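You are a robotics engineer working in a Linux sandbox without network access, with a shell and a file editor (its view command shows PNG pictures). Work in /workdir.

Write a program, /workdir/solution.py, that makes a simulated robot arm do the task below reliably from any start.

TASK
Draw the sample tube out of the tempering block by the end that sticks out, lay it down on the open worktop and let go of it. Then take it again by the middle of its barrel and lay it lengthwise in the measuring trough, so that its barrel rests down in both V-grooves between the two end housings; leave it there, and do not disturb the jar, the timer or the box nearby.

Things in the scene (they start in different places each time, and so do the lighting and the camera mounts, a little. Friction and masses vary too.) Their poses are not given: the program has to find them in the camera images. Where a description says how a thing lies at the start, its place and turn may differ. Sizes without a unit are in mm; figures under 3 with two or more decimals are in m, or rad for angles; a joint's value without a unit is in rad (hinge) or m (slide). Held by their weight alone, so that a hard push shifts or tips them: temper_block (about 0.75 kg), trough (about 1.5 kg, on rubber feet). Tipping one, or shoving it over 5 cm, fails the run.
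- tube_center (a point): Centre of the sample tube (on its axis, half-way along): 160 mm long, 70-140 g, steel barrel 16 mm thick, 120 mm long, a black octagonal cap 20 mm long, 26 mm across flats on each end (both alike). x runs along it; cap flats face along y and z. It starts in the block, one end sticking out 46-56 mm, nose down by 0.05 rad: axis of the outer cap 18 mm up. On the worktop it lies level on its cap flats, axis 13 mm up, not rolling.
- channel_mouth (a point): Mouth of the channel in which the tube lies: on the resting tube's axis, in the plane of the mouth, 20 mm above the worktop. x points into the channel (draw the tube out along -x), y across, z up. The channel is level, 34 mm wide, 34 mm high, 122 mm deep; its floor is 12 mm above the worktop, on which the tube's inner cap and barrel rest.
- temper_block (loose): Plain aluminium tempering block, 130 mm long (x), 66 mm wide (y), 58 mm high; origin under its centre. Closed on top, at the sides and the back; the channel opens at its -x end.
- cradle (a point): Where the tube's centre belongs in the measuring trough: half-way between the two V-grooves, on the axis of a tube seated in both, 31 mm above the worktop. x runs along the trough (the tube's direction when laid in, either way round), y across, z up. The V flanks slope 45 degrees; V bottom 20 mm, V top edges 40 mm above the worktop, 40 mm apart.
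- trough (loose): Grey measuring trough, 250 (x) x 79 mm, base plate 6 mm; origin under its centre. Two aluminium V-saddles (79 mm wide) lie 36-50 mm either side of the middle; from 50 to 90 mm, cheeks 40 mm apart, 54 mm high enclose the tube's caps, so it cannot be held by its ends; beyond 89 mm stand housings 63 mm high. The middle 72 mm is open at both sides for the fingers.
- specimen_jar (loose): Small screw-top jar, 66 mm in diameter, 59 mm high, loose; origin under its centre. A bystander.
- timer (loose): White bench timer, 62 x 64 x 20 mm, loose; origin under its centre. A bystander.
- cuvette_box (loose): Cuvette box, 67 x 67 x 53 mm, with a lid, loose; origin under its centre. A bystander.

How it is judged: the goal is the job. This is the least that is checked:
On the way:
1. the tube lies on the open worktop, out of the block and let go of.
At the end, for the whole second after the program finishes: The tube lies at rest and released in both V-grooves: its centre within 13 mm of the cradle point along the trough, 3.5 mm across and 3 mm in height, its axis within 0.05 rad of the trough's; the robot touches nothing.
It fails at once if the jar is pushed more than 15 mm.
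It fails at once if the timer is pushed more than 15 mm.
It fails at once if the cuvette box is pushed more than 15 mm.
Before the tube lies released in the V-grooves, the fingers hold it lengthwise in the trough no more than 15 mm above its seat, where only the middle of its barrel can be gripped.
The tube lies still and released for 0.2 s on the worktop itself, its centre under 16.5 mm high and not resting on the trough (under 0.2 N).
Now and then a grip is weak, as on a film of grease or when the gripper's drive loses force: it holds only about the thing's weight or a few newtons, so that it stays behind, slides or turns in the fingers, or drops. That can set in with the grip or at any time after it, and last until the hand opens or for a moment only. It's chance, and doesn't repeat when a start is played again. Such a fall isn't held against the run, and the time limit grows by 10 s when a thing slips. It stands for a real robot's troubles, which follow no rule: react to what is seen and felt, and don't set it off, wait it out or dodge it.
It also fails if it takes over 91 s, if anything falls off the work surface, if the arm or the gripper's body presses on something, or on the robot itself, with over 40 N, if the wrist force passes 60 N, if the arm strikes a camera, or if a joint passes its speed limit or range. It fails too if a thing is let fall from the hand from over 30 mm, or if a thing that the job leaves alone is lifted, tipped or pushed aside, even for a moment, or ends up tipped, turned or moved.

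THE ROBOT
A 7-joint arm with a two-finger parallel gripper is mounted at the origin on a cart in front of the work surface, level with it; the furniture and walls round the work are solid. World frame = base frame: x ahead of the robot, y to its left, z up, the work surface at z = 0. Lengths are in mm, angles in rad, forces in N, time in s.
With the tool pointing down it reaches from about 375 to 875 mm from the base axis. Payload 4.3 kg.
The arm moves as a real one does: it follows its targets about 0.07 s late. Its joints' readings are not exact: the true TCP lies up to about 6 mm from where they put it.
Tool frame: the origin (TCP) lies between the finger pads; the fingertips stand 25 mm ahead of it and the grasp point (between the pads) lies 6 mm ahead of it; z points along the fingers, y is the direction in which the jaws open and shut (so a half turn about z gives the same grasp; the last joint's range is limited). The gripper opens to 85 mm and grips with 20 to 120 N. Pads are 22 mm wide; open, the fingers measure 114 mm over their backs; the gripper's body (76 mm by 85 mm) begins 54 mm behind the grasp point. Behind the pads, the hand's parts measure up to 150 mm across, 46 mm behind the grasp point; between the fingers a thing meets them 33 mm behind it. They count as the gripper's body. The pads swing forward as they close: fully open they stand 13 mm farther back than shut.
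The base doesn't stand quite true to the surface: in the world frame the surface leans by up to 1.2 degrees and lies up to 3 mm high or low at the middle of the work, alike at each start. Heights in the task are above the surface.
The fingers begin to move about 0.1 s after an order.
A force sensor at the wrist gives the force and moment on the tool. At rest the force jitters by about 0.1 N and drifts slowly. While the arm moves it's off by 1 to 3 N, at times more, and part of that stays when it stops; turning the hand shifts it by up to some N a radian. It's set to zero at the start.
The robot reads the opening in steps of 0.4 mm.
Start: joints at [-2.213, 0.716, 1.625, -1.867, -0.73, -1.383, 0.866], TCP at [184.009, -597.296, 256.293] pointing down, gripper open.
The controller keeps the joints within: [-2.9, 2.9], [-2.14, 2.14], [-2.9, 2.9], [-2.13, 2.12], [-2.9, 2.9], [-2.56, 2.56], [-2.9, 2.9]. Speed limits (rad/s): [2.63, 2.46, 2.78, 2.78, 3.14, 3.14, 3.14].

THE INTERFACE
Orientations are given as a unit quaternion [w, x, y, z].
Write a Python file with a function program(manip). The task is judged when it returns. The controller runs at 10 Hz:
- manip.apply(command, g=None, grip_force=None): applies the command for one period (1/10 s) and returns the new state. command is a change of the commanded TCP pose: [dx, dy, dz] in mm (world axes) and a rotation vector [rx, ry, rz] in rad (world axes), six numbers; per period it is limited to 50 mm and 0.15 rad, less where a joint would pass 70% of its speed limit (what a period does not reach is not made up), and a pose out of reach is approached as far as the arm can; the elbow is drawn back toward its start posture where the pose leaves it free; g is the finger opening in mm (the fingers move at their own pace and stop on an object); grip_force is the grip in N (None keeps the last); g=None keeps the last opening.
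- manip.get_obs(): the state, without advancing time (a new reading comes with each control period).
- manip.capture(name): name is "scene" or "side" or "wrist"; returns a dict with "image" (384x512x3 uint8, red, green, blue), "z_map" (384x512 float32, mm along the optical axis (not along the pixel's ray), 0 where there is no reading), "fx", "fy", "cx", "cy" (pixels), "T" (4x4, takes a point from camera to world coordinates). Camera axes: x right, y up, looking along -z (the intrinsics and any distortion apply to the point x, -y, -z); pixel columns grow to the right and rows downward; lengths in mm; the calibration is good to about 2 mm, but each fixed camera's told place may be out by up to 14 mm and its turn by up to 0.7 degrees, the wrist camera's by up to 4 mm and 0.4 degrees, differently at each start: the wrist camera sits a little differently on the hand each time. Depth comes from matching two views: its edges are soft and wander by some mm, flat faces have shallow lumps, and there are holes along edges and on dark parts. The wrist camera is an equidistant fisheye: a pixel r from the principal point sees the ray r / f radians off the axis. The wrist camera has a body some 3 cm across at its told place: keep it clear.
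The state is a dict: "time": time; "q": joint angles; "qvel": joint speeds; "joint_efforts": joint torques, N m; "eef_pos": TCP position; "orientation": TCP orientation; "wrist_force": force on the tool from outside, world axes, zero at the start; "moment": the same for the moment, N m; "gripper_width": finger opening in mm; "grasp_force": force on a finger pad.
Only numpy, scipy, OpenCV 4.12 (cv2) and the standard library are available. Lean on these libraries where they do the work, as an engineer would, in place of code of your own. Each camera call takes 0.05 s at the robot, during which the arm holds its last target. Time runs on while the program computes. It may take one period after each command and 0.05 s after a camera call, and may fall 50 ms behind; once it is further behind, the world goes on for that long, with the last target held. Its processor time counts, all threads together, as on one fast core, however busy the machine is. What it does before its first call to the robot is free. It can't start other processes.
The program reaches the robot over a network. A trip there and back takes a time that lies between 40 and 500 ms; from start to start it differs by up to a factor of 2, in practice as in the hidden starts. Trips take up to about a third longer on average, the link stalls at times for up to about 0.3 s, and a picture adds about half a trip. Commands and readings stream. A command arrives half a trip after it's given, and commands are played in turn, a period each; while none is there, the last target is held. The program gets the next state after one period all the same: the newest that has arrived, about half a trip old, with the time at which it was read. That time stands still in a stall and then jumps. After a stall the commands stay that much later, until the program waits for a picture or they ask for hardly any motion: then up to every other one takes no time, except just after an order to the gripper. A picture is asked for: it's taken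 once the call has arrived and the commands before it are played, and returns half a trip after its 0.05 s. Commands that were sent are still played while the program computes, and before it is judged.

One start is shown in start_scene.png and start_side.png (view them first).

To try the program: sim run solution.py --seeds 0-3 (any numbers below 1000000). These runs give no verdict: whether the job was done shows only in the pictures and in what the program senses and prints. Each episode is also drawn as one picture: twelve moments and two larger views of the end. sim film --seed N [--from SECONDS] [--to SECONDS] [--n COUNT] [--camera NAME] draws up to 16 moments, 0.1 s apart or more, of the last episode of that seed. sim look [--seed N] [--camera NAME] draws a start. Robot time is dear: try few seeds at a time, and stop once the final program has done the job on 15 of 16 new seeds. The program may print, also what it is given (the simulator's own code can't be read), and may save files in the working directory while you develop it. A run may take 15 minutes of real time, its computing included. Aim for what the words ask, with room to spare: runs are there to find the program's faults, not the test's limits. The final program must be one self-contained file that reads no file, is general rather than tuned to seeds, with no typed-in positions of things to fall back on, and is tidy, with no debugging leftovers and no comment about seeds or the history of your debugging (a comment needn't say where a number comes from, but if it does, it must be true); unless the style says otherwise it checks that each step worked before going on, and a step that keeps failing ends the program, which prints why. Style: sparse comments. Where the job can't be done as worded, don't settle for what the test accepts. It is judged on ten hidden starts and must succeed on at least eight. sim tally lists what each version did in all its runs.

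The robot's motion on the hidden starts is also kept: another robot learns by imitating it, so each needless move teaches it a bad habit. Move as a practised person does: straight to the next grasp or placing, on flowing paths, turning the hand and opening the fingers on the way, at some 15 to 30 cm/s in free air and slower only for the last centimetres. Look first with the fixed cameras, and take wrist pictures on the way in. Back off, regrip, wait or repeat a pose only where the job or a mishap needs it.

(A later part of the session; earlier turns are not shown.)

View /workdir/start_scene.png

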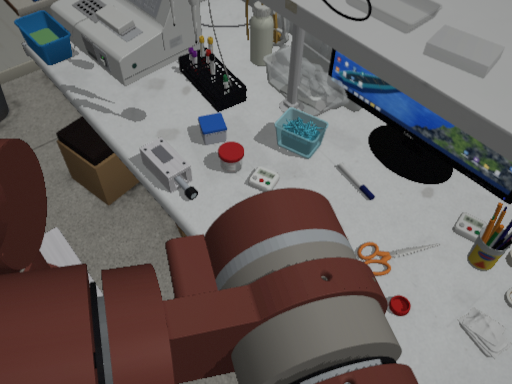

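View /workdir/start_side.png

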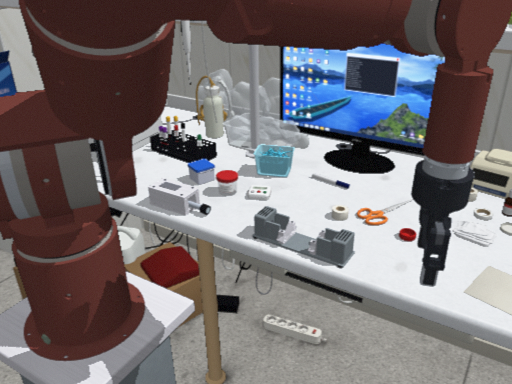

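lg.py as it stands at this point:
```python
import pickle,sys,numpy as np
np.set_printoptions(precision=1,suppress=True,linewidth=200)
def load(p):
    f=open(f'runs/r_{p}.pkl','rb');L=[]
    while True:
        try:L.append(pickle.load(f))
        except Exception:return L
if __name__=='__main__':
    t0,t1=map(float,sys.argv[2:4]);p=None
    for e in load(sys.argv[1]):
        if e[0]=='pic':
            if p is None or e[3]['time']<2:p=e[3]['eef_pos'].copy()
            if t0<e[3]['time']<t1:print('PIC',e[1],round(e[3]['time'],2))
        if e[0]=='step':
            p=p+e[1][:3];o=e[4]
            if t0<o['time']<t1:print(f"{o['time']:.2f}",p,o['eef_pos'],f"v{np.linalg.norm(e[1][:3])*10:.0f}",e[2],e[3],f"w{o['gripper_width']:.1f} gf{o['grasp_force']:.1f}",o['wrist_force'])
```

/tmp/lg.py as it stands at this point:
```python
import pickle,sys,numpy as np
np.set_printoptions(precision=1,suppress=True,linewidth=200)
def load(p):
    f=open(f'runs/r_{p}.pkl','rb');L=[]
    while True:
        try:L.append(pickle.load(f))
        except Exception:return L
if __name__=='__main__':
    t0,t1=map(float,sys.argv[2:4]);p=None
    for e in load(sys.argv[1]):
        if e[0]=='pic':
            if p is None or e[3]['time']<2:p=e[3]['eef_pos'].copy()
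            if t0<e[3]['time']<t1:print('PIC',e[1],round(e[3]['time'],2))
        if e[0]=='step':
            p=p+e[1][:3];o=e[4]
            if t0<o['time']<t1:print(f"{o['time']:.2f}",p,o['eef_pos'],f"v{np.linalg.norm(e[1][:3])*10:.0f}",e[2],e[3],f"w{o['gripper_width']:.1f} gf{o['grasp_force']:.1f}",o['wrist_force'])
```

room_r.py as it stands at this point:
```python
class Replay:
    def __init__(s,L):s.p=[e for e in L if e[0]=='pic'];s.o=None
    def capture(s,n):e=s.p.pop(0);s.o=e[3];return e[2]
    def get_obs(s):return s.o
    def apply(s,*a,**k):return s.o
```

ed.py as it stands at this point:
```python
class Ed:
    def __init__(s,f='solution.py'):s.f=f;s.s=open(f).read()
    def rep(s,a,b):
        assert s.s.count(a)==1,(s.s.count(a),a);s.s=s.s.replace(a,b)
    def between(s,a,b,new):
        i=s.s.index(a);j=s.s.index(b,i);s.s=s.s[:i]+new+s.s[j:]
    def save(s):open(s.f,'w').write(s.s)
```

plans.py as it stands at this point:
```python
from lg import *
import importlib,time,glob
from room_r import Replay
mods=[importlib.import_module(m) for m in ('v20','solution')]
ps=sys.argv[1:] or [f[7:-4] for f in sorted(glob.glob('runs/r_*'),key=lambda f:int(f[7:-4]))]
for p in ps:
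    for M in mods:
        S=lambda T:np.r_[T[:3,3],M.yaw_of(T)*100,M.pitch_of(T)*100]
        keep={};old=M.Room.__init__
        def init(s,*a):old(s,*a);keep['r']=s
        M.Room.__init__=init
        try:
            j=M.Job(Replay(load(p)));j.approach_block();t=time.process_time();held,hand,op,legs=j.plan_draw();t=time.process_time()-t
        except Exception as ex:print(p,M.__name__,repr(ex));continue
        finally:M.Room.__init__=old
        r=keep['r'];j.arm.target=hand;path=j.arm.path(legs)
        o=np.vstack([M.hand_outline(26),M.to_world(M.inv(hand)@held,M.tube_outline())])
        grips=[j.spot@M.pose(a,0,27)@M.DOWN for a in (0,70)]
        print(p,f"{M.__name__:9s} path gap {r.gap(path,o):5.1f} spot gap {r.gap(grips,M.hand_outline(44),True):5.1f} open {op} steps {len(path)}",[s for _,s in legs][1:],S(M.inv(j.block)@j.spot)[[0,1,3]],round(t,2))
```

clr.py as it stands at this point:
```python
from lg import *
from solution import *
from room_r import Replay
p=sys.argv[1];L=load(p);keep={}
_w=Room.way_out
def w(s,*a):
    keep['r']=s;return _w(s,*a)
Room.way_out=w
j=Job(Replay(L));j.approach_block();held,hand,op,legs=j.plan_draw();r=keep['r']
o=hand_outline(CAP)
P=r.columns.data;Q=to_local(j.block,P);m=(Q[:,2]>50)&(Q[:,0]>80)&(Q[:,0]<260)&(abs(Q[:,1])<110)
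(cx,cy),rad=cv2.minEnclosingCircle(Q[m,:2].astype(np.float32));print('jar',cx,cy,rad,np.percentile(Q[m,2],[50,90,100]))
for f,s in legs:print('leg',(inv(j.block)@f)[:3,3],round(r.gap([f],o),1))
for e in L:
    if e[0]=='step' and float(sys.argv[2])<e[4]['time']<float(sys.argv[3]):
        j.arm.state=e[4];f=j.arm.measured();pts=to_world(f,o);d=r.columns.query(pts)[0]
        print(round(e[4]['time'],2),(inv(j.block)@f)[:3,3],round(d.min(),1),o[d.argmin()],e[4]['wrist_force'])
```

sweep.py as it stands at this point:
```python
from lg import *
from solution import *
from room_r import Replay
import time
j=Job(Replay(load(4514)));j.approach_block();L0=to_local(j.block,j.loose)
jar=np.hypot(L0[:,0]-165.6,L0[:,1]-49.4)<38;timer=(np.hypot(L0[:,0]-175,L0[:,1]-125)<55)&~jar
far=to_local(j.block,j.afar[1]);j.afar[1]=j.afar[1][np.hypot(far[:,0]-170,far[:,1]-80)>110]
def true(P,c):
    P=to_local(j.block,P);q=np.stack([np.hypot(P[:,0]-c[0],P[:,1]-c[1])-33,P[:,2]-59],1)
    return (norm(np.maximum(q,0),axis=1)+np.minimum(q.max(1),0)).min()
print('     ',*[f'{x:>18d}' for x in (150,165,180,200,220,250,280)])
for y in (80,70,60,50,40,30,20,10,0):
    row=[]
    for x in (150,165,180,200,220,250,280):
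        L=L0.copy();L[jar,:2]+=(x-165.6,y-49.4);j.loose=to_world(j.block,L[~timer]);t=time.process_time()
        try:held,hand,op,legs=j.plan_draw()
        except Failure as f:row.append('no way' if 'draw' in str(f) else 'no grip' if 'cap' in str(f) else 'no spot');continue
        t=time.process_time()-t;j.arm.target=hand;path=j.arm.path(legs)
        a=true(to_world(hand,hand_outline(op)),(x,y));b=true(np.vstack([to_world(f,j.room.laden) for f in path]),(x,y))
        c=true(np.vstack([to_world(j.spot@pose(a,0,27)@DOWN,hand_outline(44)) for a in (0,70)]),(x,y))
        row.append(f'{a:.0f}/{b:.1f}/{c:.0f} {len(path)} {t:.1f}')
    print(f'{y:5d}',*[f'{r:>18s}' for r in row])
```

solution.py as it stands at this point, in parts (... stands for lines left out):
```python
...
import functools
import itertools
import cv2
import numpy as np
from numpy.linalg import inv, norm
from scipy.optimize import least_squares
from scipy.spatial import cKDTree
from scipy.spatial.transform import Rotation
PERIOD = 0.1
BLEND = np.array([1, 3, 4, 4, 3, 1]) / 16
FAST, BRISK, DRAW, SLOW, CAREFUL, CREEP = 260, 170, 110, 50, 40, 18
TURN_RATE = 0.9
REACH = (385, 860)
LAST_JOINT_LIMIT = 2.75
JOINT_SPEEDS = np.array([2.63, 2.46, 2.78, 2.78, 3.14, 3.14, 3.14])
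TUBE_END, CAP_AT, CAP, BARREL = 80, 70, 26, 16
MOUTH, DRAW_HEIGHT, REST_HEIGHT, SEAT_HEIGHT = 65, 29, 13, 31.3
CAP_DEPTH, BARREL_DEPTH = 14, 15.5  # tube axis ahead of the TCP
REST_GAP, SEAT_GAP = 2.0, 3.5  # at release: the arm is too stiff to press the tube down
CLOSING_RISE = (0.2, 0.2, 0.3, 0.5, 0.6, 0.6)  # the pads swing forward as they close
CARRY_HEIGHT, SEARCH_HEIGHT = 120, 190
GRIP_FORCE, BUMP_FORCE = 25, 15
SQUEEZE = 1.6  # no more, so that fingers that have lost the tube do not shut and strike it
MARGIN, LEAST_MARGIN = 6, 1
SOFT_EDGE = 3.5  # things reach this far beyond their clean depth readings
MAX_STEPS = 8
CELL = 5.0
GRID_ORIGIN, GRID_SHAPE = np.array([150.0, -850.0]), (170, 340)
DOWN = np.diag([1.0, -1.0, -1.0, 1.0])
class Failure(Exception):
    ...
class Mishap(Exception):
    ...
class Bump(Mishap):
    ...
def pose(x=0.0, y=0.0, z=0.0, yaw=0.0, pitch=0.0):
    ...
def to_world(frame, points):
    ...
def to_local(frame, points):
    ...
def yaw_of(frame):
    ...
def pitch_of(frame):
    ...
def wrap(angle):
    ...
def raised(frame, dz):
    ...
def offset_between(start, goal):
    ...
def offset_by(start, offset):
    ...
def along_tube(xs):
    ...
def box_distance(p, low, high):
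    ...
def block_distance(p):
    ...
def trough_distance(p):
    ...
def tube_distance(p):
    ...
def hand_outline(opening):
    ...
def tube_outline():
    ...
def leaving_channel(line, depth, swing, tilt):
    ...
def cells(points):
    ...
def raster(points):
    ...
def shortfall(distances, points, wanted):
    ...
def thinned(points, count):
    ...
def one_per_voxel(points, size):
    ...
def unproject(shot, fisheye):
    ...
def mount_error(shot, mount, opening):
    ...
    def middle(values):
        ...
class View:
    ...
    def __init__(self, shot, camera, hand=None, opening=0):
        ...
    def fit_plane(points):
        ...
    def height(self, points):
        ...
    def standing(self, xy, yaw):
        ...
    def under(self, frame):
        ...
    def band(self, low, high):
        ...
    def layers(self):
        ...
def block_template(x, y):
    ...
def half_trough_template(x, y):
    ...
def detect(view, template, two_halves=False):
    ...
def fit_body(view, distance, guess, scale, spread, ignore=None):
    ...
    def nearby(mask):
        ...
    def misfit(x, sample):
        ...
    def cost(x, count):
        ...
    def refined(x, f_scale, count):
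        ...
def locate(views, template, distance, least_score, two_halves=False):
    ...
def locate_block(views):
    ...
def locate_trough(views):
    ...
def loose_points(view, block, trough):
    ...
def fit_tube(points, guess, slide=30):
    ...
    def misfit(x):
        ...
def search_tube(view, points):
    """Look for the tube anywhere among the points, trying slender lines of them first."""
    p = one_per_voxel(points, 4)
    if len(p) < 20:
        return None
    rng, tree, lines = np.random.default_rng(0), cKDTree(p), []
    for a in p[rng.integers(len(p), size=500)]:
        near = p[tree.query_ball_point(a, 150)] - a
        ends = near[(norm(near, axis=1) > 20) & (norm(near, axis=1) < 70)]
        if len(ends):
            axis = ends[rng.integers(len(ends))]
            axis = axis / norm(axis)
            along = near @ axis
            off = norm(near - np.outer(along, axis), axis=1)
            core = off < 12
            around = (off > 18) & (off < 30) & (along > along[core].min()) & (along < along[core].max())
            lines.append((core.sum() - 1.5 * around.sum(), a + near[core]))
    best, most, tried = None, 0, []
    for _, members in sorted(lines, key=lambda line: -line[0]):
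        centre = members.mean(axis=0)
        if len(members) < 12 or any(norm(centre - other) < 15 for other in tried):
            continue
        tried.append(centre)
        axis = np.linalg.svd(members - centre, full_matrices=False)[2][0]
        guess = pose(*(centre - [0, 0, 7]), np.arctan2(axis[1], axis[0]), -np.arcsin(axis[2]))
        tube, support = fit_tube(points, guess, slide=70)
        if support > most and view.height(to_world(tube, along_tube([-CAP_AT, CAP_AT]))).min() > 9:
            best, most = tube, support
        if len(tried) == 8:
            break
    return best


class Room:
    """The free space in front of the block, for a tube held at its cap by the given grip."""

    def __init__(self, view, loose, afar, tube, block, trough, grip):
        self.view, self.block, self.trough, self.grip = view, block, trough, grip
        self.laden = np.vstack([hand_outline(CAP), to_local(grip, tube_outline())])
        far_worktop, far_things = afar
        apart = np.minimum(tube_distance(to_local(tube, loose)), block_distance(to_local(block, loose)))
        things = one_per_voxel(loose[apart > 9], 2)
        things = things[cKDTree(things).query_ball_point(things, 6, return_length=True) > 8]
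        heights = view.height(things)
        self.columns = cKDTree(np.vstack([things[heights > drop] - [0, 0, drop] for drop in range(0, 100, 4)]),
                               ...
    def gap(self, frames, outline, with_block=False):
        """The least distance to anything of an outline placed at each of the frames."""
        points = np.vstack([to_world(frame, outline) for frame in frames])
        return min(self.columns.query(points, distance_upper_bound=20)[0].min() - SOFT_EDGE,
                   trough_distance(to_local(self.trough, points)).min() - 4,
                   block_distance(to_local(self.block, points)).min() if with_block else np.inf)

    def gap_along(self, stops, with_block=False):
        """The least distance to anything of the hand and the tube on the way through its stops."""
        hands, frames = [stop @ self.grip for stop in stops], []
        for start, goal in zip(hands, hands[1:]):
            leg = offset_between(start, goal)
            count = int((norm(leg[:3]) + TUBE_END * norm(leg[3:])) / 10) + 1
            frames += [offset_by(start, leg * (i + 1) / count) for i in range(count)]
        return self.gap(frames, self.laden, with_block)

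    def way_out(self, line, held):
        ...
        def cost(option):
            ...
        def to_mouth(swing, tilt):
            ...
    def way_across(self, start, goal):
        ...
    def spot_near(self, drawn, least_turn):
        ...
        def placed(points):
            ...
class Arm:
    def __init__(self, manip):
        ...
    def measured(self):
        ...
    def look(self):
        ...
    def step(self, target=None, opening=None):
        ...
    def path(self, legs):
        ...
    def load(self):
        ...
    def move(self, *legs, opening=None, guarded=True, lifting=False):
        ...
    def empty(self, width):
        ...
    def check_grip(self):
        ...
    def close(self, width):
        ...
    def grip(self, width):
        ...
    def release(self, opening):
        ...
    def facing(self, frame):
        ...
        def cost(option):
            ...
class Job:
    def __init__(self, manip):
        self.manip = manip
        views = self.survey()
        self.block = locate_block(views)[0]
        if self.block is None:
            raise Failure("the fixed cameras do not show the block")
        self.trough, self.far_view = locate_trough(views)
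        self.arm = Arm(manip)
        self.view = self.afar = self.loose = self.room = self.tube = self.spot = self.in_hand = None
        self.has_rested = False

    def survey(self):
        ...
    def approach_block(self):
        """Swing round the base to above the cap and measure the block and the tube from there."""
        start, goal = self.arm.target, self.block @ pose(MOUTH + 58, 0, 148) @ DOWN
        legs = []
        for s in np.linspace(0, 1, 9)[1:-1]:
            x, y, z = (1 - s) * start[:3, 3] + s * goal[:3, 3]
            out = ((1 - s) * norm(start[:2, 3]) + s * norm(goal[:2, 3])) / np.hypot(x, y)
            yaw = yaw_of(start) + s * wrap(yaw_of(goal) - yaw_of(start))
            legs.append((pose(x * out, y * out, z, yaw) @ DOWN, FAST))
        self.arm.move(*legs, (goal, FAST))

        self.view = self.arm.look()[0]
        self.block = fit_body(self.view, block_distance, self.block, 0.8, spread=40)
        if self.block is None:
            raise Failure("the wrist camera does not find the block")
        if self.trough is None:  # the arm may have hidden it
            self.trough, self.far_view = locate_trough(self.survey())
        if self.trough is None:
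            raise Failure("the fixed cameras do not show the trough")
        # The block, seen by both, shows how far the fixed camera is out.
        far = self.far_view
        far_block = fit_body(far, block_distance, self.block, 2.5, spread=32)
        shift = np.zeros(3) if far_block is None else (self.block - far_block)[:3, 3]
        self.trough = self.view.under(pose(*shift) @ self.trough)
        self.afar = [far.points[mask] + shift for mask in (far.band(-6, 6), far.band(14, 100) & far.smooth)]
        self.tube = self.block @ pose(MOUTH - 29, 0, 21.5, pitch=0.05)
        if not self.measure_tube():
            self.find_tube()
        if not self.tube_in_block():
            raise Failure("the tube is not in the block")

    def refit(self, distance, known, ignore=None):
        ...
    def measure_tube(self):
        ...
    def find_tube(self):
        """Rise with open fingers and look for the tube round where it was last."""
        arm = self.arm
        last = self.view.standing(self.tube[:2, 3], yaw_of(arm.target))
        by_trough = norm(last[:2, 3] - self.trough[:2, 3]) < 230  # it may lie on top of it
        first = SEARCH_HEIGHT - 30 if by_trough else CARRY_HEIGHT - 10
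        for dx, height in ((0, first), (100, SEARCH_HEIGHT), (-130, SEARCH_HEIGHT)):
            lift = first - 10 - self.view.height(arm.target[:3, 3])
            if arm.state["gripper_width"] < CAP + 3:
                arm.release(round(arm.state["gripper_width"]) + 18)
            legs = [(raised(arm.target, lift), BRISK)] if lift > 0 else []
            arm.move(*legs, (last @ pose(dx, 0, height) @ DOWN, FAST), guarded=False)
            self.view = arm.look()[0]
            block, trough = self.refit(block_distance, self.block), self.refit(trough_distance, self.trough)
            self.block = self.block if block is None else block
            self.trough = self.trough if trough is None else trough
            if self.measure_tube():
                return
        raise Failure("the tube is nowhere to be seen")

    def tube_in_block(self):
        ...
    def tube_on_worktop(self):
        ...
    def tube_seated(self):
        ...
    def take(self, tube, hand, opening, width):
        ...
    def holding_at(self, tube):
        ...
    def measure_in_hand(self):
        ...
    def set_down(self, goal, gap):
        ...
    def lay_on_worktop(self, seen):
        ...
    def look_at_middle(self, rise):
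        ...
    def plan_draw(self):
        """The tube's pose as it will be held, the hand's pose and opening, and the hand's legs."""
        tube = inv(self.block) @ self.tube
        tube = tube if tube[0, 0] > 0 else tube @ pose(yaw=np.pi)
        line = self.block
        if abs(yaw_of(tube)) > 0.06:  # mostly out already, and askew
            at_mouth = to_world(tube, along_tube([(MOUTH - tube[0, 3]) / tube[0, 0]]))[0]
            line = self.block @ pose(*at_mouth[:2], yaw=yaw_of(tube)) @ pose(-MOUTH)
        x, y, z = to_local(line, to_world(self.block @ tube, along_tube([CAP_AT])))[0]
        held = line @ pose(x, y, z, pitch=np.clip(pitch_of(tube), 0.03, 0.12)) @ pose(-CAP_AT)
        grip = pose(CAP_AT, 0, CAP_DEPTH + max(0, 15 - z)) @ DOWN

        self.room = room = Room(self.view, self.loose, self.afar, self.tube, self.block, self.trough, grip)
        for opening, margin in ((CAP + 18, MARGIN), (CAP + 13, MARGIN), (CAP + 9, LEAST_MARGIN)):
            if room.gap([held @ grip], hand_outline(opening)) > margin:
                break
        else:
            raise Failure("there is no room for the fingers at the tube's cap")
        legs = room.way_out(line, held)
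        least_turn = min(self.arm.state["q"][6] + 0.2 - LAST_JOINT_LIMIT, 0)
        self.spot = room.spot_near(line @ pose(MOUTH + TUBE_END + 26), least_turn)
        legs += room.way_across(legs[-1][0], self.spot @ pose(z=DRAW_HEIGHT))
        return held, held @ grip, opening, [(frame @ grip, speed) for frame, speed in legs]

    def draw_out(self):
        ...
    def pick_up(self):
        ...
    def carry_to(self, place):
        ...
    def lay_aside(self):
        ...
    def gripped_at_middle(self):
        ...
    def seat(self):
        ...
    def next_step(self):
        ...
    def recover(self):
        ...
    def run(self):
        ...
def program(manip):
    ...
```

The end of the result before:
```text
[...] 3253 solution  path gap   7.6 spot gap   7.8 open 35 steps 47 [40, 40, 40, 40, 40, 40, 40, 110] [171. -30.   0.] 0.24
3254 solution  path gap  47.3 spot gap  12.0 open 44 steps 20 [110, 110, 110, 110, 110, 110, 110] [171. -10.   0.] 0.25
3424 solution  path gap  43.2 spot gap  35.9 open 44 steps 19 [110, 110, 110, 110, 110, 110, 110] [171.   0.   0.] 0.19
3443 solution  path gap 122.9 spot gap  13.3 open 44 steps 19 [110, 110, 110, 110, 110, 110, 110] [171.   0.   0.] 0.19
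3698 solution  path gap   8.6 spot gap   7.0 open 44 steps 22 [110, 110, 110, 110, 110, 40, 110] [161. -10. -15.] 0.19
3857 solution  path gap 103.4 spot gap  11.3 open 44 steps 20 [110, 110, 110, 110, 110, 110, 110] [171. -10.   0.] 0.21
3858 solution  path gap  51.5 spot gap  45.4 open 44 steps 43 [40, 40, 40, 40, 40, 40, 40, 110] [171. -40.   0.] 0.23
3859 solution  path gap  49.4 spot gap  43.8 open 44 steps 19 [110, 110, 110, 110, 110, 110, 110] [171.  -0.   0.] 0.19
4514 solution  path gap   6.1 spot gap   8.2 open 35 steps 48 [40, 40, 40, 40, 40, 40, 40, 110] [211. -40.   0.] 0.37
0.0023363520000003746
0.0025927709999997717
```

```bash
cd /workdir && cat > gg.py <<'E'
from lg import *
from solution import *
from room_r import Replay
import glob
for p in [f[7:-4] for f in sorted(glob.glob('runs/r_*'),key=lambda f:int(f[7:-4]))]:
    j=Job(Replay(load(p)));j.approach_block();held,hand,op,legs=j.plan_draw()
    o=to_world(hand,hand_outline(35));d,i=j.room.columns.query(o)
    print(p,op,round(d.min()-3.5,1),to_local(j.block,j.room.columns.data[i[d.argmin()]]))
E
python3 gg.py
```

```text
1496 44 40.3 [105.8  98.6  58.9]
1497 44 31.3 [179.8  76.6  59.5]
1591 44 40.2 [92.1 97.2 56.5]
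1675 44 31.2 [179.7  77.2  60.6]
1676 44 39.7 [105.9  97.7  58.9]
1677 44 40.3 [89.7 98.6 58.9]
1770 44 35.1 [128.8  94.3  58.7]
1816 44 79.1 [ 38.6 135.6  58.1]
1847 44 81.5 [ 82.5 143.1  57.4]
1891 44 33.7 [85.6 91.2 57.7]
1960 44 37.6 [191.   -1.2  60.5]
2967 44 38.8 [191.4  -3.2  58.7]
2986 44 15.7 [161.3  62.5  60.5]
3006 44 28.2 [157.9  86.1  59.6]
3029 44 80.2 [ 33.8 135.1  57.2]
3160 44 37.9 [191.5  -1.8  60.1]
3179 44 80.1 [ 35.5 135.4  56.4]
3253 35 5.5 [128.3  53.4  59.2]
3254 44 19.2 [153.7  72.1  59. ]
3424 44 13.5 [96.6 70.1 58.3]
3443 44 36.6 [64.6 91.2 56.9]
3698 44 27.5 [85.7 84.9 59.4]
3857 44 15.3 [156.3  66.3  60.2]
3858 44 20.4 [72.  69.6 59.3]
3859 44 51.6 [138.3 114.1  58.1]
4514 35 5.4 [134.6  47.1  53.9]
```

```bash
cd /workdir && python3 - <<'E'
from ed import Ed
e=Ed()
e.rep('''    """The free space in front of the block, for a tube held at its cap by the given grip."""

    def __init__(self, view, loose, afar, tube, block, trough, grip):
        self.view, self.block, self.trough, self.grip = view, block, trough, grip
        self.laden = np.vstack([hand_outline(CAP), to_local(grip, tube_outline())])
''','''    """The free space in front of the block, and the way through it of a tube held by its cap."""

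    def __init__(self, view, loose, afar, tube, block, trough):
        self.view, self.block, self.trough = view, block, trough
        self.grip = self.laden = None
''')
e.rep('''    def gap_along(self''','''    def choose_grip(self, held):
        """Grip narrower and higher up if something stands near the cap; returns the opening."""
        off_worktop = 15 - self.view.height(to_world(held, along_tube([CAP_AT]))[0])
        for spare, higher, margin in ((18, 0, MARGIN), (13, 0, MARGIN), (13, 5, MARGIN), (9, 7, LEAST_MARGIN)):
            self.grip = pose(CAP_AT, 0, CAP_DEPTH + max(higher, off_worktop)) @ DOWN
            if self.gap([held @ self.grip], hand_outline(CAP + spare)) > margin:
                self.laden = np.vstack([hand_outline(CAP), to_local(self.grip, tube_outline())])
                return CAP + spare
        raise Failure("there is no room for the fingers at the tube's cap")

    def gap_along(self''')
e.between('''        grip = pose(CAP_AT, 0, CAP_DEPTH + max(0, 15 - z))''','''        legs = room.way_out''','''
        self.room = room = Room(self.view, self.loose, self.afar, self.tube, self.block, self.trough)
        opening = room.choose_grip(held)
''')
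e.rep("return held, held @ grip, opening, [(frame @ grip, speed) for frame, speed in legs]","return held, held @ room.grip, opening, [(stop @ room.grip, speed) for stop, speed in legs]")
e.save()
E
sed -i 's/(150,165,180,200,220,250,280)/(110,130,150,165,180,200,220)/g; s/for y in (80,/for y in (90,80,/' sweep.py; python3 sweep.py; python3 plans.py 4514 3253 2986| grep -v v20; cat solution.py devtail.py > dev.py; sim run dev.py --seeds 311,8; sim tally | tail -1
```

```text
                     110                130                150                165                180                200                220
   90   8/13.5/16 18 0.2    8/12.9/9 18 0.3    9/13.8/9 19 0.3   16/15.1/9 19 0.2   17/15.8/9 19 0.2  25/15.8/10 19 0.2   40/15.8/9 19 0.2
   80    4/5.7/16 18 0.2     3/5.2/9 19 0.2     8/9.3/9 20 0.2    12/7.7/9 20 0.2    17/9.3/9 20 0.2   23/9.5/10 20 0.2    38/9.5/9 20 0.2
   70            no grip            no grip            no grip     9/9.2/9 43 0.2   17/10.1/9 43 0.2  21/13.2/10 43 0.2   36/15.1/9 43 0.2
   60            no grip            no grip            no grip    7/8.6/10 46 0.3    17/9.3/9 45 0.3   21/12.8/9 45 0.3   37/9.3/10 44 0.2
   50            no grip            no grip            no grip    7/7.3/10 46 0.3   17/11.9/9 49 0.4    21/8.9/8 49 0.3  37/10.7/10 44 0.3
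   40            no grip            no grip            no grip     6/6.3/9 49 0.4    17/9.3/9 50 0.5  21/10.5/13 66 0.4   36/12.5/9 68 0.4
   30            no grip            no grip            no grip             no way   17/5.3/13 72 0.8  22/10.0/10 68 0.6   37/11.5/9 69 0.5
   20            no grip            no grip            no grip             no way             no way   21/8.1/10 71 0.8    36/8.6/9 68 0.6
   10            no grip            no grip            no grip             no way             no way   22/4.1/10 71 0.8    37/7.3/9 69 0.7
    0            no grip            no grip            no grip             no way             no way             no way   36/10.9/9 55 0.8
4514 solution  path gap   6.4 spot gap   8.2 open 35 steps 46 [40, 40, 40, 40, 40, 40, 40, 110] [211. -40.   0.] 0.28
3253 solution  path gap   9.9 spot gap   7.8 open 35 steps 44 [40, 40, 40, 40, 40, 40, 40, 110] [171. -30.   0.] 0.25
2986 solution  path gap   6.2 spot gap  11.6 open 44 steps 47 [40, 40, 40, 40, 40, 40, 40, 110] [171. -40.   0.] 0.25
seed 311: ran (29.17 s, 1.16 s of it while the program computed)
  peaks (forces smoothed over 0.04 s; joint_speed as a share of its limit): {'wrist_N': 9.61, 'joint_speed': 0.36}
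  printed:
    4759
    6.7 tube True lvl [21.2  5.6] blk [39.6 -0.9 21.2  0.7  5.6] trough [ 427.3 -142.    21.2  292.8    5.6] spot None
    6.7 block [ 467.3  141.9   -1.2 -150.6   -1.5] trough [ 452.9 -347.5    6.4  185.6    1.4] mount [  75.2    3.7 -121. ]
    6.8 plan open 35 legs 9 [50, 40, 40, 40, 40, 40, 40, 40, 110] [211.8 -32.9  50.  -20.7  -0. ]
    9.1 grip 25.2 25.2 err [ 0.1  1.3 -1.6 -0.   0. ] [-0.4  0.2  1.2]
    14.5 inhand True [-69.9  -1.2 -23.    1.9  -1.1] [  0.1   0.1 -22.2]
    16.1 spot [211. -40.  -0.   0.  -0.] [ 441.   -71.2    2.2 -150.6   -1.5]
    18.1 tube True lvl [13.  -0.1] blk [211.  -38.3  12.8   0.   -0.1] trough [268.2 -68.   12.8 292.1  -0.1] spot [-0.   1.7 12.8  0.  -0.1]
    19.9 grip 15.0 23.9 err [ 0.1  0.6 -1.7  0.  -0. ] [-0.5  0.3 10.1]
    22.7 inhand True [ -2.3   0.1 -16.4  -0.   -0.1] [ 67.7   0.  -16.3]
    22.8 refit [ 447.8 -349.4    4.6 -130.    -1.7]
    26.5 tube True lvl [31.7  0. ] blk [491.6 -51.   29.5  21.1  -0.2] trough [ 2.5 -0.4 31.4  0.5  0.1] spot [280.6 -11.   29.5  21.1  -0.2]
    Done: the tube lies in both V-grooves.
seed 8: ran (26.09 s, 1.19 s of it while the program computed)
  peaks (forces smoothed over 0.04 s; joint_speed as a share of its limit): {'wrist_N': 10.67, 'joint_speed': 0.34}
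  printed:
    4760
    6.6 tube True lvl [21.1  4.5] blk [32.9  0.6 21.1 -1.2  4.5] trough [ 414.5   68.1   21.1 -288.6    4.5] spot None
    6.6 block [ 463.5  180.    -1.6 -145.6   -0.9] trough [ 472.6 -272.6    2.8  141.9    1.2] mount [  76.6    5.1 -117. ]
    6.7 plan open 44 legs 8 [50, 110, 110, 110, 110, 110, 110, 110] [241.  -0.  43.   0.  -0.]
    8.9 grip 25.6 21.3 err [ 0.1  1.6 -1.6 -0.   0. ] [0.3 0.2 1. ]
    11.7 inhand True [-69.6  -0.2 -14.3   0.3   0.7] [  0.4  -0.  -14.8]
    13.3 spot [171. -10.   0.   0.  -0.] [ 473.3    9.    -0.  -145.6   -0.9]
    15.2 tube True lvl [13.  -0.1] blk [170.7 -11.   13.2   0.5  -0.1] trough [ 278.6   43.    13.2 -286.9   -0.1] spot [-0.3 -1.  13.2  0.5 -0.1]
    16.9 grip 15.0 24.2 err [ 0.1  0.1 -2.1  0.  -0. ] [-0.3  1.1 10.8]
    19.8 inhand True [ -1.4  -0.1 -15.8  -0.1  -0.1] [ 68.6  -0.1 -15.8]
    19.9 refit [ 470.4 -273.     2.8 -172.2   -1.5]
    23.6 tube True lvl [31.7 -0. ] blk [451.8 -45.5  31.7 -26.8  -0.4] trough [ 1.1  0.  31.7 -0.1  0. ] spot [280.8 -35.5  31.7 -26.8  -0.4]
    Done: the tube lies in both V-grooves.
seed 8 drawn, picture: /workdir/pics/film_58_8.png
seed 311 drawn, picture: /workdir/pics/film_58_311.png
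2 run
The program as it stands hasn't run.
```

```bash
cd /workdir && sim tally | tail -4; python3 clr.py 4759 8.8 12 2>&1 | tail -45; python3 lg.py 4759 8.8 14.6 | awk 'NR%2==0'
```

```text
version 19, dev.py: 4 runs, on seeds 210-212,311; peak wrist force 11 N, highest fall 1 mm, largest shift of a thing to be left alone 5 mm
version 20, solution.py: 12 runs, on seeds 300-311; peak wrist force 16 N, highest fall 1 mm, largest shift of a thing to be left alone 5 mm
version 21, dev.py: 2 runs, on seeds 8,311; peak wrist force 11 N, highest fall 1 mm, largest shift of a thing to be left alone 0 mm
The program as it stands hasn't run.
jar 164.69395446777344 50.3179817199707 31.943326950073242 [55.  59.3 61.5]
leg [110.7  -0.4  41.7] 7.9
leg [109.2  -8.3  50. ] 14.7
leg [144.2 -13.6  50. ] 6.2
leg [163.4 -19.7  50. ] 6.7
leg [176.8 -28.7  50. ] 10.7
leg [191.8 -28.7  50. ] 13.9
leg [211.8 -32.9  50. ] 108.9
leg [237.8 -38.4  50. ] 84.0
leg [281. -40.  50.] 48.6
8.88 [110.7   0.9  38.9] 10.5 [ 14. -44. -25.] [-0.3  0.4  0. ]
8.97 [110.7   0.9  38.9] 10.5 [ 14. -44. -25.] [-1.1 -0.   0.6]
9.07 [110.7   0.9  38.9] 10.5 [ 14. -44. -25.] [-0.4  0.2  1.2]
9.18 [110.7   0.9  38.9] 10.5 [ 14. -44. -25.] [-0.5 -0.2  1. ]
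9.28 [110.7   0.9  38.9] 10.5 [ 14. -44. -25.] [-0.5 -0.2  1. ]
9.37 [110.7   1.   39. ] 10.5 [ 14. -44. -25.] [-0.3  0.3  0.7]
9.47 [111.    0.6  39.7] 10.6 [ 14. -37. -20.] [ 0.1 -0.1 -0.5]
9.57 [111.2   0.7  40.6] 10.4 [ 14. -37. -20.] [-0.2  0.1 -0.9]
9.62 [111.3   0.8  40.8] 10.4 [ 14. -37. -20.] [-0.3  0.2 -1. ]
9.77 [109.9   0.5  41.7] 11.7 [ 14. -37. -20.] [ 0.   0.3 -1. ]
9.85 [110.1  -0.8  43. ] 12.2 [ 14. -37. -20.] [ 0.2  0.2 -1.4]
9.98 [111.2  -4.5  46. ] 13.2 [ 14. -37. -20.] [-0.9  0.1 -0.6]
10.07 [111.5  -6.3  48. ] 14.7 [ 14. -37. -20.] [-0.5  0.  -0.8]
10.16 [111.9  -7.7  49.6] 16.0 [ 14. -37. -20.] [ 0.4  0.7 -1.6]
10.26 [113.7  -8.8  50.2] 15.9 [ 14. -37. -20.] [ 0.   0.2 -1.2]
10.38 [117.   -9.8  50.3] 14.1 [ 14. -37. -20.] [-0.2  0.1 -0.8]
10.47 [120.9 -10.5  50.3] 12.4 [ 14. -37. -20.] [ 0.  -0.3 -0.9]
10.57 [125.9 -11.3  50.3] 11.6 [ 14. -37. -20.] [-0.3  0.6 -1.2]
10.68 [131.4 -12.2  50.4] 11.1 [ 14. -37. -20.] [-0.6  0.6 -0.8]
10.76 [135.  -12.9  50.4] 11.1 [ 14. -37. -20.] [ 0.1  0.1 -0.9]
10.87 [139.1 -13.6  50.4] 11.0 [ 14. -37. -20.] [-0.4  0.3 -1. ]
10.92 [140.8 -13.6  50.5] 10.5 [ 14. -37. -20.] [-0.5  0.5 -1. ]
10.92 [140.8 -13.6  50.5] 10.5 [ 14. -37. -20.] [-0.5  0.5 -1. ]
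11.18 [150.5 -15.3  50.7] 10.3 [ 11. -25.   0.] [ 0.1  0.5 -1.2]
11.28 [154.1 -16.2  50.8] 10.7 [  5.5 -25.   15. ] [ 0.3  0.5 -1. ]
11.38 [154.7 -16.4  50.8] 10.7 [  0. -37. -20.] [ 0.3  0.6 -0.9]
11.43 [155.2 -16.6  50.6] 10.5 [  0. -37. -20.] [ 0.   0.3 -0.7]
11.58 [160.9 -19.1  50.2] 10.4 [ -7. -37. -20.] [-0.5  0.1 -1.2]
11.67 [164.9 -20.7  50.2] 10.6 [ -7. -37. -20.] [-0.2  0.3 -1.2]
11.77 [168.5 -22.5  50.2] 11.0 [-14. -37. -20.] [-0.1 -0.1 -0.6]
11.88 [172.  -24.6  50.2] 11.4 [-14. -37. -20.] [-0.  -0.2 -1.1]
11.97 [175.  -26.1  50.2] 12.5 [-14. -37. -20.] [-0.1  0.3 -0.9]
8.97 [474.2  32.1  41.1] [475.5  32.1  39.4] v6 24.4 25 w25.6 gf10.1 [-1.1 -0.   0.6]
9.18 [474.1  32.1  41.3] [475.5  32.2  39.4] v2 None 25 w25.2 gf25.2 [-0.5 -0.2  1. ]
9.37 [472.3  32.4  43.6] [475.5  32.1  39.5] v20 None 25 w25.2 gf25.2 [-0.3  0.3  0.7]
9.57 [468.6  31.8  47.8] [475.3  31.6  41. ] v29 None 25 w25.2 gf25.0 [-0.2  0.1 -0.9]
9.77 [466.   27.5  50.3] [475.   32.9  42.2] v30 None 25 w25.2 gf25.0 [ 0.   0.3 -1. ]
9.98 [465.1  20.1  50.7] [470.1  31.4  46.5] v39 None 25 w25.2 gf25.0 [-0.9  0.1 -0.6]
10.16 [464.4  12.2  50.8] [467.   30.6  50.1] v39 None 25 w25.2 gf25.0 [ 0.4  0.7 -1.6]
10.38 [463.7   4.3  50.9] [465.2  25.4  50.9] v39 None 25 w25.2 gf25.0 [-0.2  0.1 -0.8]
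10.57 [462.6  -3.5  51.1] [464.4  16.4  51.1] v39 None 25 w25.2 gf25.0 [-0.3  0.6 -1.2]
10.76 [461.  -11.2  51.2] [463.3   7.1  51.3] v39 None 25 w25.2 gf25.0 [ 0.1  0.1 -0.9]
10.92 [458.8 -18.7  51.3] [463.    1.3  51.4] v39 None 25 w25.2 gf25.0 [-0.5  0.5 -1. ]
11.18 [455.7 -25.9  51.4] [461.9  -8.5  51.8] v39 None 25 w25.2 gf25.0 [ 0.1  0.5 -1.2]
11.38 [452.4 -32.9  51.5] [461.1 -12.7  52. ] v38 None 25 w25.2 gf25.0 [ 0.3  0.6 -0.9]
11.58 [450.8 -40.3  51.7] [458.8 -19.1  51.5] v38 None 25 w25.2 gf25.0 [-0.5  0.1 -1.2]
11.77 [450.8 -48.1  51.8] [455.9 -26.9  51.6] v39 None 25 w25.2 gf25.0 [-0.1 -0.1 -0.6]
11.97 [450.3 -55.9  51.9] [452.7 -33.6  51.8] v39 None 25 w25.2 gf25.0 [-0.1  0.3 -0.9]
12.15 [449.3 -63.8  52. ] [451.4 -39.9  51.9] v39 None 25 w25.2 gf25.0 [ 0.1  0.3 -1.4]
12.34 [448.2 -71.6  52.2] [450.6 -48.5  51.9] v39 None 25 w25.2 gf25.0 [-0.7  0.4 -0.9]
12.57 [447.  -79.4  52.3] [449.7 -57.6  51.8] v39 None 25 w25.2 gf25.0 [-0.3  0.1 -1. ]
12.75 [445.9 -87.2  52.4] [449.1 -63.6  51.7] v39 None 25 w25.2 gf24.9 [-0.1  0.2 -1.1]
12.98 [445.1 -97.2  52.6] [447.8 -72.5  51.7] v56 None 25 w25.2 gf24.7 [ 0.7  0.4 -0.9]
13.18 [ 445.  -113.6   52.8] [446.6 -80.4  51.8] v91 None 25 w25.2 gf25.0 [-0.2 -0.1 -1.6]
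13.38 [ 445.4 -131.4   53.1] [445.5 -88.2  51.7] v81 None 25 w25.2 gf24.9 [-0.2 -0.3 -0.7]
13.58 [ 445.7 -139.6   53.2] [444.5 -98.5  52.3] v27 None 25 w25.2 gf24.9 [-0.3  0.3 -1.3]
PIC wrist 14.42
```

```bash
cd /workdir && sed -n '/^class Room/,/^# Robot/p' solution.py; sed -n '/def plan_draw/,/def carry_to/p' solution.py; python3 -m pyflakes solution.py 2>&1 | head; awk 'length>115' solution.py
```

```text
class Room:
    """The free space in front of the block, and the way through it of a tube held by its cap."""

    def __init__(self, view, loose, afar, tube, block, trough):
        self.view, self.block, self.trough = view, block, trough
        self.grip = self.laden = None
        far_worktop, far_things = afar
        apart = np.minimum(tube_distance(to_local(tube, loose)), block_distance(to_local(block, loose)))
        things = one_per_voxel(loose[apart > 9], 2)
        things = things[cKDTree(things).query_ball_point(things, 6, return_length=True) > 8]
        heights = view.height(things)
        self.columns = cKDTree(np.vstack([things[heights > drop] - [0, 0, drop] for drop in range(0, 100, 4)]),
                               balanced_tree=False, compact_nodes=False)

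        centres = (np.stack(np.indices(GRID_SHAPE), axis=-1) + 0.5) * CELL + GRID_ORIGIN
        low = np.dstack([centres, np.zeros(GRID_SHAPE)])
        solid = ((raster(things) > 0) | (block_distance(to_local(block, low)) < 0)
                 | (trough_distance(to_local(trough, low)) < 4))
        in_view = cv2.dilate(raster(view.points[view.band(-4, 100)]), None)
        solid |= (raster(far_things) > in_view) & (block_distance(to_local(block, low)) > 60)
        below, rise = view.heights < -10, view.height(view.eye)
        beyond_edge = view.eye + (view.points[below] - view.eye) * (rise / (rise - view.heights[below, None]))
        known = raster(np.vstack([view.points[view.band(-4, 100)], far_worktop]))
        known = cv2.morphologyEx(known, cv2.MORPH_CLOSE, np.ones((5, 5), np.uint8)) > 0
        self.to_things, self.to_edge = (CELL * cv2.distanceTransform(free.astype(np.uint8), cv2.DIST_L2, 5)
                                        for free in (~solid, (known | solid) & (raster(beyond_edge) == 0)))

    def gap(self, frames, outline, with_block=False):
        """The least distance to anything of an outline placed at each of the frames."""
        points = np.vstack([to_world(frame, outline) for frame in frames])
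        return min(self.columns.query(points, distance_upper_bound=20)[0].min() - SOFT_EDGE,
                   trough_distance(to_local(self.trough, points)).min() - 4,
                   block_distance(to_local(self.block, points)).min() if with_block else np.inf)

    def choose_grip(self, held):
        """Grip narrower and higher up if something stands near the cap; returns the opening."""
        off_worktop = 15 - self.view.height(to_world(held, along_tube([CAP_AT]))[0])
        for spare, higher, margin in ((18, 0, MARGIN), (13, 0, MARGIN), (13, 5, MARGIN), (9, 7, LEAST_MARGIN)):
            self.grip = pose(CAP_AT, 0, CAP_DEPTH + max(higher, off_worktop)) @ DOWN
            if self.gap([held @ self.grip], hand_outline(CAP + spare)) > margin:
                self.laden = np.vstack([hand_outline(CAP), to_local(self.grip, tube_outline())])
                return CAP + spare
        raise Failure("there is no room for the fingers at the tube's cap")

    def gap_along(self, stops, with_block=False):
        """The least distance to anything of the hand and the tube on the way through its stops."""
        hands, frames = [stop @ self.grip for stop in stops], []
        for start, goal in zip(hands, hands[1:]):
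            leg = offset_between(start, goal)
            count = int((norm(leg[:3]) + TUBE_END * norm(leg[3:])) / 10) + 1
            frames += [offset_by(start, leg * (i + 1) / count) for i in range(count)]
        return self.gap(frames, self.laden, with_block)

    def way_out(self, line, held):
        """The tube's legs on the straightest way out that keeps the margin, or else most of it."""
        depth = MOUTH + TUBE_END - to_local(line, held[:3, 3])[0]
        depths = [d for d in (70, 50, 35, 20, 0) if d < depth - 15]
        shares = (0, 0.4, 0.7, 1, 1.2)
        options = itertools.product(shares + tuple(-s for s in shares[1:]), shares, (26, 16, 8))

        def cost(option):
            swing, tilt, clear = option
            end = to_world(leaving_channel(line, -clear, swing, tilt), along_tube([CAP_AT]))
            return abs(swing) + 1.2 * tilt - clear / 50 + shortfall(self.to_edge, end, 45) / 60

        @functools.lru_cache(None)
        def to_mouth(swing, tilt):
            # Lift it off the channel's floor first; angle it before it moves ahead.
            way = ([raised(held, 3.5), leaving_channel(line, depth, swing, tilt)] if swing or tilt
                   else [raised(held @ pose(8), 3.5)])
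            way += [leaving_channel(line, d, swing, tilt) for d in depths]
            return way, self.gap_along(way)

        most, best = -np.inf, None
        for swing, tilt, clear in sorted(options, key=cost):
            way, gap = to_mouth(swing, tilt)
            if gap <= most + 0.5:
                continue
            end = leaving_channel(line, -clear, swing, tilt)
            gap = min(gap, self.gap_along([way[-1], end]))
            if gap > most + 0.5:
                speed = CAREFUL if swing or tilt else DRAW
                most, best = gap, ([(way[0], SLOW)] + [(stop, speed) for stop in way[1:]]
                                   + [(end, speed if clear > 20 else CAREFUL)])
            if gap >= MARGIN:
                break
        if most < LEAST_MARGIN:
            raise Failure("there is no room to draw the tube out without touching something")
        return best

    def way_across(self, start, goal):
        """The tube's legs to over its place: low if there is room, or else over everything."""
        x, y, _ = to_local(start, goal[:3, 3])
        for corners in ([], [start @ pose(0, y)], [start @ pose(x)]):
            if self.gap_along([start] + corners + [goal], with_block=True) > MARGIN:
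                return [(stop, SLOW if corners else DRAW) for stop in corners + [goal]]
        return [(raised(start, 70), DRAW), (raised(goal, 75), BRISK), (goal, DRAW)]

    def spot_near(self, drawn, least_turn):
        """The nearest place to a drawn tube's with room for the tube and both grips."""
        axis = along_tube(np.linspace(-CAP_AT, CAP_AT, 9))
        fingers = np.array([(x, y, 0.0) for x in (0, CAP_AT / 2, CAP_AT) for y in (-33, 33)])
        turns = np.arange(max(-10, np.ceil(least_turn / 0.15)), 11) * 0.15
        shifts = np.stack(np.meshgrid(np.arange(-30, 251, 10), np.arange(-160, 161, 10), turns), -1).reshape(-1, 3)
        dx, dy, turn = shifts.T[..., None]

        def placed(points):
            x = dx + np.cos(turn) * points[:, 0] - np.sin(turn) * points[:, 1]
            y = dy + np.sin(turn) * points[:, 0] + np.cos(turn) * points[:, 1]
            return to_world(drawn, np.stack([x, y, 0 * x], axis=-1))

        axis, fingers = placed(axis), placed(fingers)
        crowded = np.maximum(shortfall(self.to_things, axis, 30), shortfall(self.to_things, fingers, 25))
        outlying = np.maximum(shortfall(self.to_edge, axis, 45),
                              REACH[0] + 15 - norm(axis[:, 4:, :2], axis=-1).min(axis=1))
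        cost = 30 * crowded + 8 * outlying + norm(shifts[:, :2], axis=1) + 120 * np.abs(shifts[:, 2])
        cost[(crowded > 1) | (outlying > 15)] = np.inf
        open_hand = hand_outline(CAP + 18)
        for i in np.argsort(cost)[:min(np.isfinite(cost).sum(), 400)]:
            x, y, yaw = shifts[i]
            spot = self.view.under(drawn @ pose(x, y, 0, yaw))
            grips = [spot @ pose(along, 0, REST_HEIGHT + CAP_DEPTH) @ DOWN for along in (0, CAP_AT)]
            if self.gap(grips, open_hand, with_block=True) > MARGIN:
                return spot
        raise Failure("there is no open place on the worktop to lay the tube")


# Robot
    def plan_draw(self):
        """The tube's pose as it will be held, the hand's pose and opening, and the hand's legs."""
        tube = inv(self.block) @ self.tube
        tube = tube if tube[0, 0] > 0 else tube @ pose(yaw=np.pi)
        line = self.block
        if abs(yaw_of(tube)) > 0.06:  # mostly out already, and askew
            at_mouth = to_world(tube, along_tube([(MOUTH - tube[0, 3]) / tube[0, 0]]))[0]
            line = self.block @ pose(*at_mouth[:2], yaw=yaw_of(tube)) @ pose(-MOUTH)
        x, y, z = to_local(line, to_world(self.block @ tube, along_tube([CAP_AT])))[0]
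        held = line @ pose(x, y, z, pitch=np.clip(pitch_of(tube), 0.03, 0.12)) @ pose(-CAP_AT)

        self.room = room = Room(self.view, self.loose, self.afar, self.tube, self.block, self.trough)
        opening = room.choose_grip(held)
        legs = room.way_out(line, held)
        least_turn = min(self.arm.state["q"][6] + 0.2 - LAST_JOINT_LIMIT, 0)
        self.spot = room.spot_near(line @ pose(MOUTH + TUBE_END + 26), least_turn)
        legs += room.way_across(legs[-1][0], self.spot @ pose(z=DRAW_HEIGHT))
        return held, held @ room.grip, opening, [(stop @ room.grip, speed) for stop, speed in legs]

    def draw_out(self):
        held, hand, opening, legs = self.plan_draw()
        self.take(held, hand, opening, CAP)
        self.arm.move(*legs)
        self.lay_on_worktop(self.measure_in_hand() is not None)

    def pick_up(self):
        """Grip the tube as near its middle as there is room for the fingers."""
        base = self.arm.facing(self.view.under(self.tube))
        centre, axis = (inv(base) @ self.tube)[:3, 3], (inv(base) @ self.tube)[:3, 0]
        slope = -np.arctan(axis[2] / axis[0])
        tube = base @ pose(*centre, pitch=slope)
        others = cKDTree(self.loose[tube_distance(to_local(tube, self.loose)) > 6]), self.room.columns
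        for along in (0, 8, -8, 16, -16, 28, -28, 42, -42, CAP_AT, -CAP_AT):
            width = CAP if abs(along) == CAP_AT else BARREL
            for depth, spare in itertools.product((BARREL_DEPTH, BARREL_DEPTH + 4), (22, 10)):
                hand = (tube @ pose(along, pitch=np.clip(slope, -0.35, 0.35) - slope)
                        @ pose(z=depth) @ DOWN)
                outline = to_world(hand, hand_outline(width + spare))
                gap = min(self.view.height(outline).min(),
                          *(tree.query(outline)[0].min() - SOFT_EDGE for tree in others),
                          block_distance(to_local(self.block, outline)).min(),
                          trough_distance(to_local(self.trough, outline)).min())
                if gap > 2.5 and REACH[0] - 10 < norm(hand[:2, 3]) < REACH[1]:
                    return self.take(tube, hand, width + spare, width)
        raise Failure("the tube lies where the fingers cannot get at it")

    def carry_to(self, place):
```

```bash
cd /workdir && python3 - <<'E'
from ed import Ed
e=Ed()
e.rep('''
        self.room = room = Room(self.view, self.loose, self.afar, self.tube, self.block, self.trough)
''','''
        room = self.room
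''')
e.rep("        self.afar = [far.points","        afar = [far.points")
e.rep("self.view = self.afar = self.loose","self.view = self.loose")
e.rep('''            raise Failure("the tube is not in the block")
''','''            raise Failure("the tube is not in the block")
        self.room = Room(self.view, self.loose, afar, self.tube, self.block, self.trough)
''')
e.save()
E
python3 plans.py 4514 3253 2967 3859 | grep -v v20; cat inject.py; (cat solution.py devtail.py inject.py; echo 'PLAN=[(1,22,6)];ASK=[]') > dev.py
```

```text
4514 solution  path gap   6.4 spot gap   8.2 open 35 steps 46 [40, 40, 40, 40, 40, 40, 40, 110] [211. -40.   0.] 0.15
3253 solution  path gap   9.9 spot gap   7.8 open 35 steps 44 [40, 40, 40, 40, 40, 40, 40, 110] [171. -30.   0.] 0.09
2967 solution  path gap   8.5 spot gap   8.0 open 44 steps 93 [40, 40, 40, 40, 40, 40, 40, 50, 50] [291.  60. -15.] 0.56
3859 solution  path gap  49.4 spot gap  43.8 open 44 steps 19 [110, 110, 110, 110, 110, 110, 110] [171.  -0.   0.] 0.06

# injected losses: (grip number, steps after the grip, steps held open)
_apply=Spy.apply;INJ={'n':0,'k':0,'g':None}
_wrap(Arm,'grip',lambda a,r:INJ.update(n=INJ['n']+1,k=0,w=a.held_width))
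def apply(s,c,g=None,grip_force=None):
    INJ['k']+=1
    if g is not None:INJ['g']=g
    for n,k,d in PLAN:
        if INJ['n']==n and k<=INJ['k']<k+d and g is None:g=INJ['w']+2
        elif INJ['n']==n and INJ['k']==k+d and g is None:g=INJ['g']
    return _apply(s,c,g,grip_force)
Spy.apply=apply
_empty=Arm.empty
Arm.empty=lambda a,w:_empty(a,w) or (a.held_width and a.state['grasp_force']<.3)
```

```bash
cd /workdir && python3 - <<'E'
from ed import Ed
e=Ed()
e.rep('arm.release(round(arm.state["gripper_width"]) + 18)','arm.release(CAP + 10)')
e.save()
E
(cat solution.py devtail.py inject.py; echo 'PLAN=[(1,22,6)];ASK=[]') > dev.py; sim run dev.py --seeds 311; sim tally | tail -2
```

```text
seed 311: ran (17.64 s, 1.22 s of it while the program computed)
  peaks (forces smoothed over 0.04 s; joint_speed as a share of its limit): {'wrist_N': 1.23, 'joint_speed': 0.36}
  printed:
    4896
    6.6 tube True lvl [21.3  6.2] blk [39.5 -1.2 21.3  1.2  6.2] trough [ 427.4 -141.8   21.3  293.6    6.2] spot None
    6.7 block [ 467.1  141.8   -1.2 -150.3   -1.6] trough [ 452.7 -347.7    6.7  185.6    1.4] mount [  75.2    3.7 -121. ]
    6.7 plan open 35 legs 9 [50, 40, 40, 40, 40, 40, 40, 40, 110] [211.8 -32.9  50.  -20.7  -0. ]
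    9.0 grip 25.2 25.2 err [ 0.1  1.2 -1.7 -0.   0. ] [-0.5 -0.1  1.2]
    11.8 s: the tube slipped out of the fingers
    14.6 refit [ 466.7  142.    -0.8 -149.2   -1.6]
    14.6 refit None
    14.9 tube True lvl [19.8 -8.4] blk [101.7 -13.8  19.8 297.   -8.4] trough [ 369.3 -116.8   20.2  -37.9   -8.4] spot [-109.4   27.    20.2  298.1   -8.4]
    Stopped: there is no room for the fingers at the tube's cap.
seed 311 drawn, picture: /workdir/pics/film_59_311.png
1 run
version 22, dev.py: 1 runs, on seeds 311; peak wrist force 1 N, highest fall 1 mm, largest shift of a thing to be left alone 0 mm
The program as it stands hasn't run.
```

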